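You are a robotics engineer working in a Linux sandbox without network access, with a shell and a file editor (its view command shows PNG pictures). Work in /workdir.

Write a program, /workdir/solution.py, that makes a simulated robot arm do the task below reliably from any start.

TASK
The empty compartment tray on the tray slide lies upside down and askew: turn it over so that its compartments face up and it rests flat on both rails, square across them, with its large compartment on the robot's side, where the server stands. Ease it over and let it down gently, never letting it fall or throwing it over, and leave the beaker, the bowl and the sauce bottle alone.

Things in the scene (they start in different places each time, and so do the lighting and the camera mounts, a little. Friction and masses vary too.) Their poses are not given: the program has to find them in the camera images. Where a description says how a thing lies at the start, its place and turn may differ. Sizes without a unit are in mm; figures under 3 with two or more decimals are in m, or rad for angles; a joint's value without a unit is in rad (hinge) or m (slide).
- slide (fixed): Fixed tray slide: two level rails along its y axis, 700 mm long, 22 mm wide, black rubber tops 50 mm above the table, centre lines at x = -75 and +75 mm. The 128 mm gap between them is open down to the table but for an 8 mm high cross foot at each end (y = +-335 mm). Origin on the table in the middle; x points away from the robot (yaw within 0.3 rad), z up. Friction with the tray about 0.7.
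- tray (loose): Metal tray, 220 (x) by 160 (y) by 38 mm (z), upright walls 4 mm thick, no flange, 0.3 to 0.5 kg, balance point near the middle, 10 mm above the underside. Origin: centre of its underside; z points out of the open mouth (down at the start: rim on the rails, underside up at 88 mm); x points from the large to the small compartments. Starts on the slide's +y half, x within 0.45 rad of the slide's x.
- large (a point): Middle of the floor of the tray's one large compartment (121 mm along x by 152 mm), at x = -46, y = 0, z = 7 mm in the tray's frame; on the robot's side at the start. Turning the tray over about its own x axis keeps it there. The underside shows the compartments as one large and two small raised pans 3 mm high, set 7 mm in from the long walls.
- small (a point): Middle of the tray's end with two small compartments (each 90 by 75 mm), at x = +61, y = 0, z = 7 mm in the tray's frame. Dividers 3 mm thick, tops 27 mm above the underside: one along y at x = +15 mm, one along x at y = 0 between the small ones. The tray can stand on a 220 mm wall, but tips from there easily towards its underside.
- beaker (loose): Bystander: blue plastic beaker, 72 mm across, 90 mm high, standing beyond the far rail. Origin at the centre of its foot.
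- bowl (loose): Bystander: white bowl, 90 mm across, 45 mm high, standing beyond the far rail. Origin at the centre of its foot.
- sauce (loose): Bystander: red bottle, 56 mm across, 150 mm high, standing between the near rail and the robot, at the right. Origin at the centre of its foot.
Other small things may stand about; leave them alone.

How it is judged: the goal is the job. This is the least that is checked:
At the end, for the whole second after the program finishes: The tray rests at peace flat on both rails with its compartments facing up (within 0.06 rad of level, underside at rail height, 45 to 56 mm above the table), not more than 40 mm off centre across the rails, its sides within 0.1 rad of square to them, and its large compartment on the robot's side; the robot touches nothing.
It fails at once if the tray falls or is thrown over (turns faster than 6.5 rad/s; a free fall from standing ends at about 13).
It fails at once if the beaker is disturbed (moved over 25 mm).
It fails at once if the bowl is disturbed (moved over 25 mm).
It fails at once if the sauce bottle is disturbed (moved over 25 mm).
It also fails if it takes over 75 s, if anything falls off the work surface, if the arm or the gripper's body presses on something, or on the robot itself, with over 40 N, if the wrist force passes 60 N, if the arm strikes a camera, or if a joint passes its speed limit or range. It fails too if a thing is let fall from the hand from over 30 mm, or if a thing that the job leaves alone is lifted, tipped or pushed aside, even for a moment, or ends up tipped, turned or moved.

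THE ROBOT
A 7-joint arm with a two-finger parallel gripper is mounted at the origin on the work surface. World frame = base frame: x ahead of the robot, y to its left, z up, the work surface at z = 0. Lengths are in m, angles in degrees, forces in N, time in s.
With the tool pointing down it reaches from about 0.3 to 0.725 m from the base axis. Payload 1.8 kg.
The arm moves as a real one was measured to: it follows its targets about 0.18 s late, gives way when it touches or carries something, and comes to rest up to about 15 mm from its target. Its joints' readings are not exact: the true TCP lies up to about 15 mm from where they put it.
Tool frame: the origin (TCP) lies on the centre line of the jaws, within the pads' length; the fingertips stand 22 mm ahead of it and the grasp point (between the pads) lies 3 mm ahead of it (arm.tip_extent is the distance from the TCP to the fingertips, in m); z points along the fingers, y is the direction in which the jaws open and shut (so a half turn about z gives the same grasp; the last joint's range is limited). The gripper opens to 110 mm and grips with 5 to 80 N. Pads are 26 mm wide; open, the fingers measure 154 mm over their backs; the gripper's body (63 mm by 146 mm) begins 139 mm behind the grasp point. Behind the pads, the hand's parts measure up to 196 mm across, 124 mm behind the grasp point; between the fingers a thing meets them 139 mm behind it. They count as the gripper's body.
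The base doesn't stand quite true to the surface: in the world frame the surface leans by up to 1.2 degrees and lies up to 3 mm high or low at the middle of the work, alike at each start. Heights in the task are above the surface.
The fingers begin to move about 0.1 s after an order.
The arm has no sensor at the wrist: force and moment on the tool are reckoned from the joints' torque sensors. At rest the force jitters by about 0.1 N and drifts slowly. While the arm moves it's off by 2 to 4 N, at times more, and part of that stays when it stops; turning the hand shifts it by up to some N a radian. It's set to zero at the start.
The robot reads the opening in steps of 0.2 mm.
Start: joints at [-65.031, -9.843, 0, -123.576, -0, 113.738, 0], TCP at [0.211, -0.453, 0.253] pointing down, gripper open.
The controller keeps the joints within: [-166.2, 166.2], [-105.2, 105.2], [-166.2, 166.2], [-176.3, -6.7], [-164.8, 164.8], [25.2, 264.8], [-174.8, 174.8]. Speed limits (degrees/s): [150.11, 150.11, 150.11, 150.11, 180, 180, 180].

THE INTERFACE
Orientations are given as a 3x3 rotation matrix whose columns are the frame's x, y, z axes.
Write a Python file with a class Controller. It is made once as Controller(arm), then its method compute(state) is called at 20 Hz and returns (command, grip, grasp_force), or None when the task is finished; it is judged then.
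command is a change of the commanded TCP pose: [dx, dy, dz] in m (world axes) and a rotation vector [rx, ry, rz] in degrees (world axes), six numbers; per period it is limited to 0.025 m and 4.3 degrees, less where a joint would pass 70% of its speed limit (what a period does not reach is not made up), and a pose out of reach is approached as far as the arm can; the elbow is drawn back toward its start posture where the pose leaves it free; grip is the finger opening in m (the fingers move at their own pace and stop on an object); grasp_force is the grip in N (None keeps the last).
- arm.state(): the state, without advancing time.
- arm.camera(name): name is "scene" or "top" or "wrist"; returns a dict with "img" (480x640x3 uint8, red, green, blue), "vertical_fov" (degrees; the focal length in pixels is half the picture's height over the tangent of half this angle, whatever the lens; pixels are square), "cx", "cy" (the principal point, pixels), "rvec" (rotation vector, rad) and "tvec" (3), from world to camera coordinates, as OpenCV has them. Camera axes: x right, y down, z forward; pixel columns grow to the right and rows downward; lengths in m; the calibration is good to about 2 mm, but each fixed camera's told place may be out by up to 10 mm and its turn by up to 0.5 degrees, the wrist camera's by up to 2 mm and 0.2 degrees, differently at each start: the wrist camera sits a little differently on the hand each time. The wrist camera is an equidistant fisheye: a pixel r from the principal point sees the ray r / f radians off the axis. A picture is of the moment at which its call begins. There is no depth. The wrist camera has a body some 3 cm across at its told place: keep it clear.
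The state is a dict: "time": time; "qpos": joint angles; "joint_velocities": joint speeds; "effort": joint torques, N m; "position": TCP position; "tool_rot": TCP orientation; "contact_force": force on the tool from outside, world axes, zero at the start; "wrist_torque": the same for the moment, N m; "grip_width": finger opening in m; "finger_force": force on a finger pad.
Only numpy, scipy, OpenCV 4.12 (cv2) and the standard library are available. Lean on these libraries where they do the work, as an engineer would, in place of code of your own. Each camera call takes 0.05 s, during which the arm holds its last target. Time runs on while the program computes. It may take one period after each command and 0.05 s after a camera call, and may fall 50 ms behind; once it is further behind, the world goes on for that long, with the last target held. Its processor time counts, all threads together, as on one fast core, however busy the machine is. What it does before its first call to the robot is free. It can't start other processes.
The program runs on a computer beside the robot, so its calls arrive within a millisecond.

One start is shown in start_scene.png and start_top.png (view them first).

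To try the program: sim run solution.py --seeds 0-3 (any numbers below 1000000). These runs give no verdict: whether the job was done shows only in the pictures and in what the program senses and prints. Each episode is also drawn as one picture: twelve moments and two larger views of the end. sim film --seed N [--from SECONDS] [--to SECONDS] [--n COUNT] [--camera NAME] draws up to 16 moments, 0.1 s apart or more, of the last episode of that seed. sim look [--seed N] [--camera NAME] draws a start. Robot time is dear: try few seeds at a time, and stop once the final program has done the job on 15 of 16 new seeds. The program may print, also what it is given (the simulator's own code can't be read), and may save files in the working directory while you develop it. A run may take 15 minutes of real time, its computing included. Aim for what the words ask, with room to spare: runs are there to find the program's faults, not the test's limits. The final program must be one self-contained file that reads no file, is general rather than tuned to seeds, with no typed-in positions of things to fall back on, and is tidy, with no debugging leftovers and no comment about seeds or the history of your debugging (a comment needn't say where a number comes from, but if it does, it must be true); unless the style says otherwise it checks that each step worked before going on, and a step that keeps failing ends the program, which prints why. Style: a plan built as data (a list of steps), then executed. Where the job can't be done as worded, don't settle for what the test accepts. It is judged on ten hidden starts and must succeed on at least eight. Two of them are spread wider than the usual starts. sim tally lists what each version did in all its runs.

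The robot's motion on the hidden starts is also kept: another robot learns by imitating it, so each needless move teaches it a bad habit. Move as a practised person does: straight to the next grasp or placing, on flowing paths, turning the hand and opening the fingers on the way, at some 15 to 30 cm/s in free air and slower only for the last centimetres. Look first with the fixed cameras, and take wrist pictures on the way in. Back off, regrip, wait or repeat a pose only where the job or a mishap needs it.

View /workdir/start_scene.png

View /workdir/start_top.png

```bash
cd /workdir; ls -la; sim --help; sim run --help; sim look --help; sim film --help; nproc; python3 -V
```

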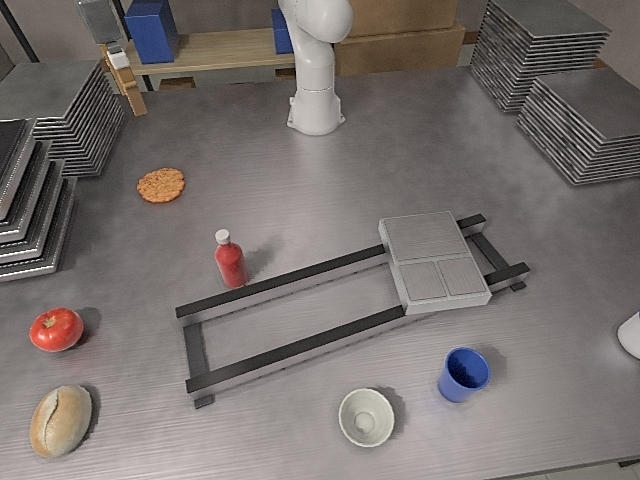

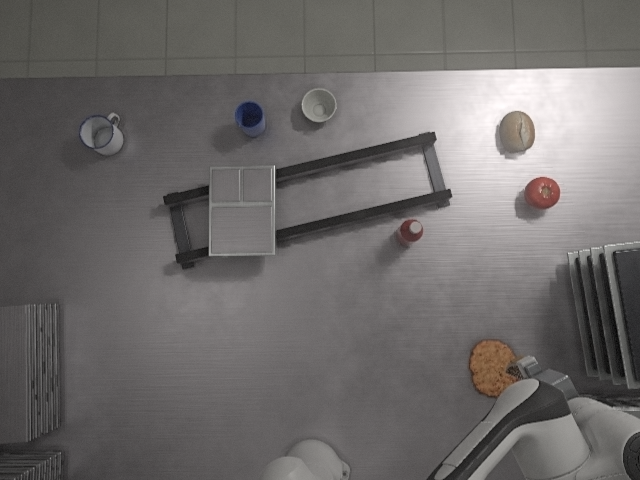

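```text
total 816
drwxr-xr-x  3 agent agent   4096 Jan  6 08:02 .
drwxr-xr-x 23 root  root    4096 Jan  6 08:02 ..
drwxr-xr-x  2 agent agent   4096 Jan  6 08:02 pics
-rw-r--r--  1 agent agent 457305 Jan  1  1970 start_scene.png
-rw-r--r--  1 agent agent 361168 Jan  1  1970 start_top.png
usage: sim [-h] {run,look,film,tally} ...

positional arguments:
  {run,look,film,tally}

options:
  -h, --help            show this help message and exit
usage: sim run [-h] [--seeds SEEDS] [--film] program

positional arguments:
  program

options:
  -h, --help     show this help message and exit
  --seeds SEEDS
  --film
usage: sim look [-h] [--seed SEED] [--camera CAMERA]

options:
  -h, --help       show this help message and exit
  --seed SEED
  --camera CAMERA
usage: sim film [-h] [--seed SEED] [--from START] [--to STOP] [--n N]
                [--camera CAMERA]

options:
  -h, --help       show this help message and exit
  --seed SEED
  --from START
  --to STOP
  --n N
  --camera CAMERA
4
Python 3.13.15
```

```bash
cd /workdir; mkdir -p data dev; cat > dev/probe.py <<'E'
import pickle,os,time,numpy as np
class Controller:
    def __init__(s,arm): s.arm=arm
    def compute(s,st):
        d={n:s.arm.camera(n) for n in("scene","top","wrist")}
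        d['state']=st
        k=len(os.listdir('/workdir/data'))
        pickle.dump(d,open(f'/workdir/data/p{k}.pkl','wb'))
        np.set_printoptions(precision=4,suppress=True)
        if k==0:
            print(st, s.arm.tip_extent, [a for a in dir(s.arm) if a[0]!='_'])
        for n in("scene","top","wrist"): print(n,{a:b for a,b in d[n].items() if a!='img'})
        return None
E
sim run dev/probe.py --seeds 0-7; ls data pics; python3 -c "import matplotlib, mujoco"; pip list 2>/dev/null
```

```text
seed 0: ran (1.45 s)
  peaks (forces smoothed over 0.04 s; joint_speed as a share of its limit): {'wrist_N': 0.07, 'joint_speed': 0.0}
  printed:
    scene {'vertical_fov': 64.81815517957739, 'cx': 320.7467688428484, 'cy': 240.54732003440336, 'rvec': array([ 1.9166,  1.7261, -0.5787]), 'tvec': array([-0.0209, -0.3822,  1.2133])}
    top {'vertical_fov': 48.00770754601279, 'cx': 318.4257812333596, 'cy': 236.16164114617908, 'rvec': array([ 2.1527, -2.1755,  0.1086]), 'tvec': array([-0.0475,  0.5636,  1.3158])}
    wrist {'vertical_fov': 65.70646984690485, 'cx': 325.394201509042, 'cy': 241.41416662574346, 'rvec': array([-0.6657,  3.0076,  0.3155]), 'tvec': array([-0.0012,  0.4626,  0.5611])}
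seed 1: ran (1.45 s)
  peaks (forces smoothed over 0.04 s; joint_speed as a share of its limit): {'wrist_N': 0.07, 'joint_speed': 0.0}
  printed:
    scene {'vertical_fov': 64.81815517957739, 'cx': 320.7467688428484, 'cy': 240.54732003440336, 'rvec': array([ 1.9383,  1.648 , -0.5778]), 'tvec': array([-0.0619, -0.3779,  1.1939])}
    top {'vertical_fov': 48.00770754601279, 'cx': 318.4257812333596, 'cy': 236.16164114617908, 'rvec': array([ 2.1339, -2.1788,  0.1098]), 'tvec': array([-0.0213,  0.5546,  1.3319])}
    wrist {'vertical_fov': 65.70646984690485, 'cx': 325.394201509042, 'cy': 241.41416662574346, 'rvec': array([-0.6657,  3.0076,  0.3155]), 'tvec': array([-0.0012,  0.4626,  0.5611])}
seed 2: ran (1.45 s)
  peaks (forces smoothed over 0.04 s; joint_speed as a share of its limit): {'wrist_N': 0.07, 'joint_speed': 0.0}
  printed:
    scene {'vertical_fov': 64.81815517957739, 'cx': 320.7467688428484, 'cy': 240.54732003440336, 'rvec': array([ 1.9077,  1.7407, -0.6092]), 'tvec': array([-0.    , -0.3976,  1.2124])}
    top {'vertical_fov': 48.00770754601279, 'cx': 318.4257812333596, 'cy': 236.16164114617908, 'rvec': array([ 2.1861, -2.1537,  0.1375]), 'tvec': array([-0.06  ,  0.5668,  1.3398])}
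    wrist {'vertical_fov': 65.70646984690485, 'cx': 325.394201509042, 'cy': 241.41416662574346, 'rvec': array([-0.6657,  3.0076,  0.3155]), 'tvec': array([-0.0012,  0.4626,  0.5611])}
seed 3: ran (1.45 s)
  peaks (forces smoothed over 0.04 s; joint_speed as a share of its limit): {'wrist_N': 0.07, 'joint_speed': 0.0}
  printed:
    {'time': 0.0, 'qpos': array([ -65.0306,   -9.8936,   -0.    , -123.5156,    0.0002,  113.7205,
              0.0001]), 'joint_velocities': array([ 0.0147,  0.118 , -0.0445, -0.1088, -0.0106, -0.1231,  0.0169]), 'effort': array([  0.1941, -26.2589,   0.042 ,  24.9548,   0.771 ,   2.6228,
             0.1477]), 'position': array([ 0.2112, -0.4536,  0.254 ]), 'tool_rot': array([[ 0.4221, -0.9065,  0.0007],
           [-0.9065, -0.4221, -0.0016],
           [ 0.0017, -0.    , -1.    ]]), 'contact_force': array([0., 0., 0.]), 'wrist_torque': array([-0.0019, -0.0026, -0.004 ]), 'finger_force': 0.0, 'grip_width': 0.11056500000000001} 0.022 ['IKError', 'camera', 'state', 'tip_extent']
    scene {'vertical_fov': 64.81815517957739, 'cx': 320.7467688428484, 'cy': 240.54732003440336, 'rvec': array([ 1.9235,  1.7181, -0.5965]), 'tvec': array([-0.0117, -0.3999,  1.2141])}
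    top {'vertical_fov': 48.00770754601279, 'cx': 318.4257812333596, 'cy': 236.16164114617908, 'rvec': array([ 2.197 , -2.1473,  0.077 ]), 'tvec': array([-0.0433,  0.5402,  1.3556])}
    wrist {'vertical_fov': 65.70646984690485, 'cx': 325.394201509042, 'cy': 241.41416662574346, 'rvec': array([-0.6657,  3.0076,  0.3155]), 'tvec': array([-0.0012,  0.4626,  0.5611])}
seed 4: ran (1.45 s)
  peaks (forces smoothed over 0.04 s; joint_speed as a share of its limit): {'wrist_N': 0.07, 'joint_speed': 0.0}
  printed:
    scene {'vertical_fov': 64.81815517957739, 'cx': 320.7467688428484, 'cy': 240.54732003440336, 'rvec': array([ 1.9022,  1.6923, -0.6219]), 'tvec': array([-0.0388, -0.3502,  1.2264])}
    top {'vertical_fov': 48.00770754601279, 'cx': 318.4257812333596, 'cy': 236.16164114617908, 'rvec': array([ 2.1597, -2.1427,  0.1027]), 'tvec': array([-0.037 ,  0.5586,  1.3326])}
    wrist {'vertical_fov': 65.70646984690485, 'cx': 325.394201509042, 'cy': 241.41416662574346, 'rvec': array([-0.6657,  3.0076,  0.3155]), 'tvec': array([-0.0012,  0.4626,  0.5611])}
seed 5: ran (1.45 s)
  peaks (forces smoothed over 0.04 s; joint_speed as a share of its limit): {'wrist_N': 0.07, 'joint_speed': 0.0}
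  printed:
    scene {'vertical_fov': 64.81815517957739, 'cx': 320.7467688428484, 'cy': 240.54732003440336, 'rvec': array([ 1.9126,  1.7215, -0.5785]), 'tvec': array([-0.016 , -0.3932,  1.2083])}
    top {'vertical_fov': 48.00770754601279, 'cx': 318.4257812333596, 'cy': 236.16164114617908, 'rvec': array([ 2.1524, -2.1922,  0.1211]), 'tvec': array([-0.0404,  0.5503,  1.3266])}
    wrist {'vertical_fov': 65.70646984690485, 'cx': 325.394201509042, 'cy': 241.41416662574346, 'rvec': array([-0.6657,  3.0076,  0.3155]), 'tvec': array([-0.0012,  0.4626,  0.5611])}
seed 6: ran (1.45 s)
  peaks (forces smoothed over 0.04 s; joint_speed as a share of its limit): {'wrist_N': 0.07, 'joint_speed': 0.0}
  printed:
    scene {'vertical_fov': 64.81815517957739, 'cx': 320.7467688428484, 'cy': 240.54732003440336, 'rvec': array([ 1.9403,  1.6891, -0.5756]), 'tvec': array([-0.0489, -0.3831,  1.2098])}
    top {'vertical_fov': 48.00770754601279, 'cx': 318.4257812333596, 'cy': 236.16164114617908, 'rvec': array([ 2.1872, -2.1564,  0.0984]), 'tvec': array([-0.0657,  0.5621,  1.3346])}
    wrist {'vertical_fov': 65.70646984690485, 'cx': 325.394201509042, 'cy': 241.41416662574346, 'rvec': array([-0.6657,  3.0076,  0.3155]), 'tvec': array([-0.0012,  0.4626,  0.5611])}
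seed 7: ran (1.45 s)
  peaks (forces smoothed over 0.04 s; joint_speed as a share of its limit): {'wrist_N': 0.07, 'joint_speed': 0.0}
  printed:
    scene {'vertical_fov': 64.81815517957739, 'cx': 320.7467688428484, 'cy': 240.54732003440336, 'rvec': array([ 1.9498,  1.6755, -0.5999]), 'tvec': array([-0.0299, -0.3859,  1.1825])}
    top {'vertical_fov': 48.00770754601279, 'cx': 318.4257812333596, 'cy': 236.16164114617908, 'rvec': array([ 2.1811, -2.1161,  0.1086]), 'tvec': array([-0.0464,  0.5559,  1.3143])}
    wrist {'vertical_fov': 65.70646984690485, 'cx': 325.394201509042, 'cy': 241.41416662574346, 'rvec': array([-0.6657,  3.0076,  0.3155]), 'tvec': array([-0.0012,  0.4626,  0.5611])}
8 run
data:
p0.pkl
p1.pkl
p2.pkl
p3.pkl
p4.pkl
p5.pkl
p6.pkl
p7.pkl

pics:
Traceback (most recent call last):
  File "<string>", line 1, in <module>
    import matplotlib, mujoco
ModuleNotFoundError: No module named 'matplotlib'
```

```bash
cd /workdir; cat > dev/m.py <<'E'
import pickle,numpy as np,cv2
np.set_printoptions(precision=4,suppress=True)
D=[pickle.load(open(f'data/p{k}.pkl','rb')) for k in range(8)]
for n in('top','scene'):
    ims=[d[n]['img'][...,::-1] for d in D]
    cv2.imwrite(f'dev/{n}.png',np.vstack([np.hstack(ims[i:i+2]) for i in range(0,8,2)]))
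cv2.imwrite('dev/wrist.png',cv2.resize(D[0]['wrist']['img'][...,::-1],None,fx=2,fy=2))
for d in D:
  for n in('top','scene','wrist'):
    R=cv2.Rodrigues(d[n]['rvec'])[0];c=-R.T@d[n]['tvec']
    if n=='wrist':
        T=d['state']['tool_rot'];print(n,T.T@(c-d['state']['position']),(T.T@R.T).ravel(), d['state']['position'])
    else: print(n,c)
E
python3 dev/m.py; for s in 0 1; do sim look --seed $s --camera wrist; done
```

View /workdir/dev/top.png

View /workdir/dev/scene.png

View /workdir/dev/wrist.png

```text
top [ 0.4259 -0.0501  1.3955]
scene [ 1.0609 -0.1084  0.705 ]
wrist [ 0.0689  0.0013 -0.1987] [-0.0001 -0.9779 -0.2092  1.     -0.0001 -0.0001  0.     -0.2092  0.9779] [ 0.2112 -0.4536  0.254 ]
top [ 0.4205 -0.0605  1.3678]
scene [ 1.0425 -0.1034  0.7219]
wrist [ 0.0689  0.0013 -0.1987] [-0.0001 -0.9779 -0.2092  1.     -0.0001 -0.0001  0.     -0.2092  0.9779] [ 0.2112 -0.4536  0.254 ]
top [ 0.3982 -0.0485  1.386 ]
scene [ 1.0465 -0.1233  0.6795]
wrist [ 0.0689  0.0013 -0.1987] [-0.0002 -0.9779 -0.2092  1.     -0.0001 -0.0001  0.     -0.2092  0.9779] [ 0.2112 -0.4536  0.254 ]
top [ 0.4133 -0.0335  1.3957]
scene [ 1.0603 -0.0939  0.7035]
wrist [ 0.0689  0.0013 -0.1987] [-0.0002 -0.9779 -0.2092  1.     -0.0001 -0.0001  0.     -0.2092  0.9779] [ 0.2112 -0.4536  0.254 ]
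top [ 0.4102 -0.0379  1.3764]
scene [ 1.0506 -0.1129  0.7059]
wrist [ 0.0689  0.0013 -0.1987] [-0.0002 -0.9779 -0.2092  1.     -0.0001 -0.0001  0.     -0.2092  0.9779] [ 0.2112 -0.4536  0.254 ]
top [ 0.4001 -0.0622  1.3875]
scene [ 1.058  -0.0846  0.7083]
wrist [ 0.0689  0.0013 -0.1987] [-0.0002 -0.9779 -0.2092  1.     -0.0001 -0.0001  0.     -0.2092  0.9779] [ 0.2112 -0.4536  0.254 ]
top [ 0.4356 -0.0629  1.3812]
scene [ 1.045  -0.1058  0.7138]
wrist [ 0.0689  0.0013 -0.1987] [-0.0001 -0.9779 -0.2092  1.     -0.0001 -0.0001  0.     -0.2092  0.9779] [ 0.2112 -0.4536  0.254 ]
top [ 0.3939 -0.0599  1.371 ]
scene [ 1.0352 -0.1169  0.6803]
wrist [ 0.0689  0.0013 -0.1987] [-0.0001 -0.9779 -0.2092  1.     -0.0001 -0.0001  0.     -0.2092  0.9779] [ 0.2112 -0.4536  0.254 ]
picture: /workdir/pics/look_1.png
picture: /workdir/pics/look_2.png
```

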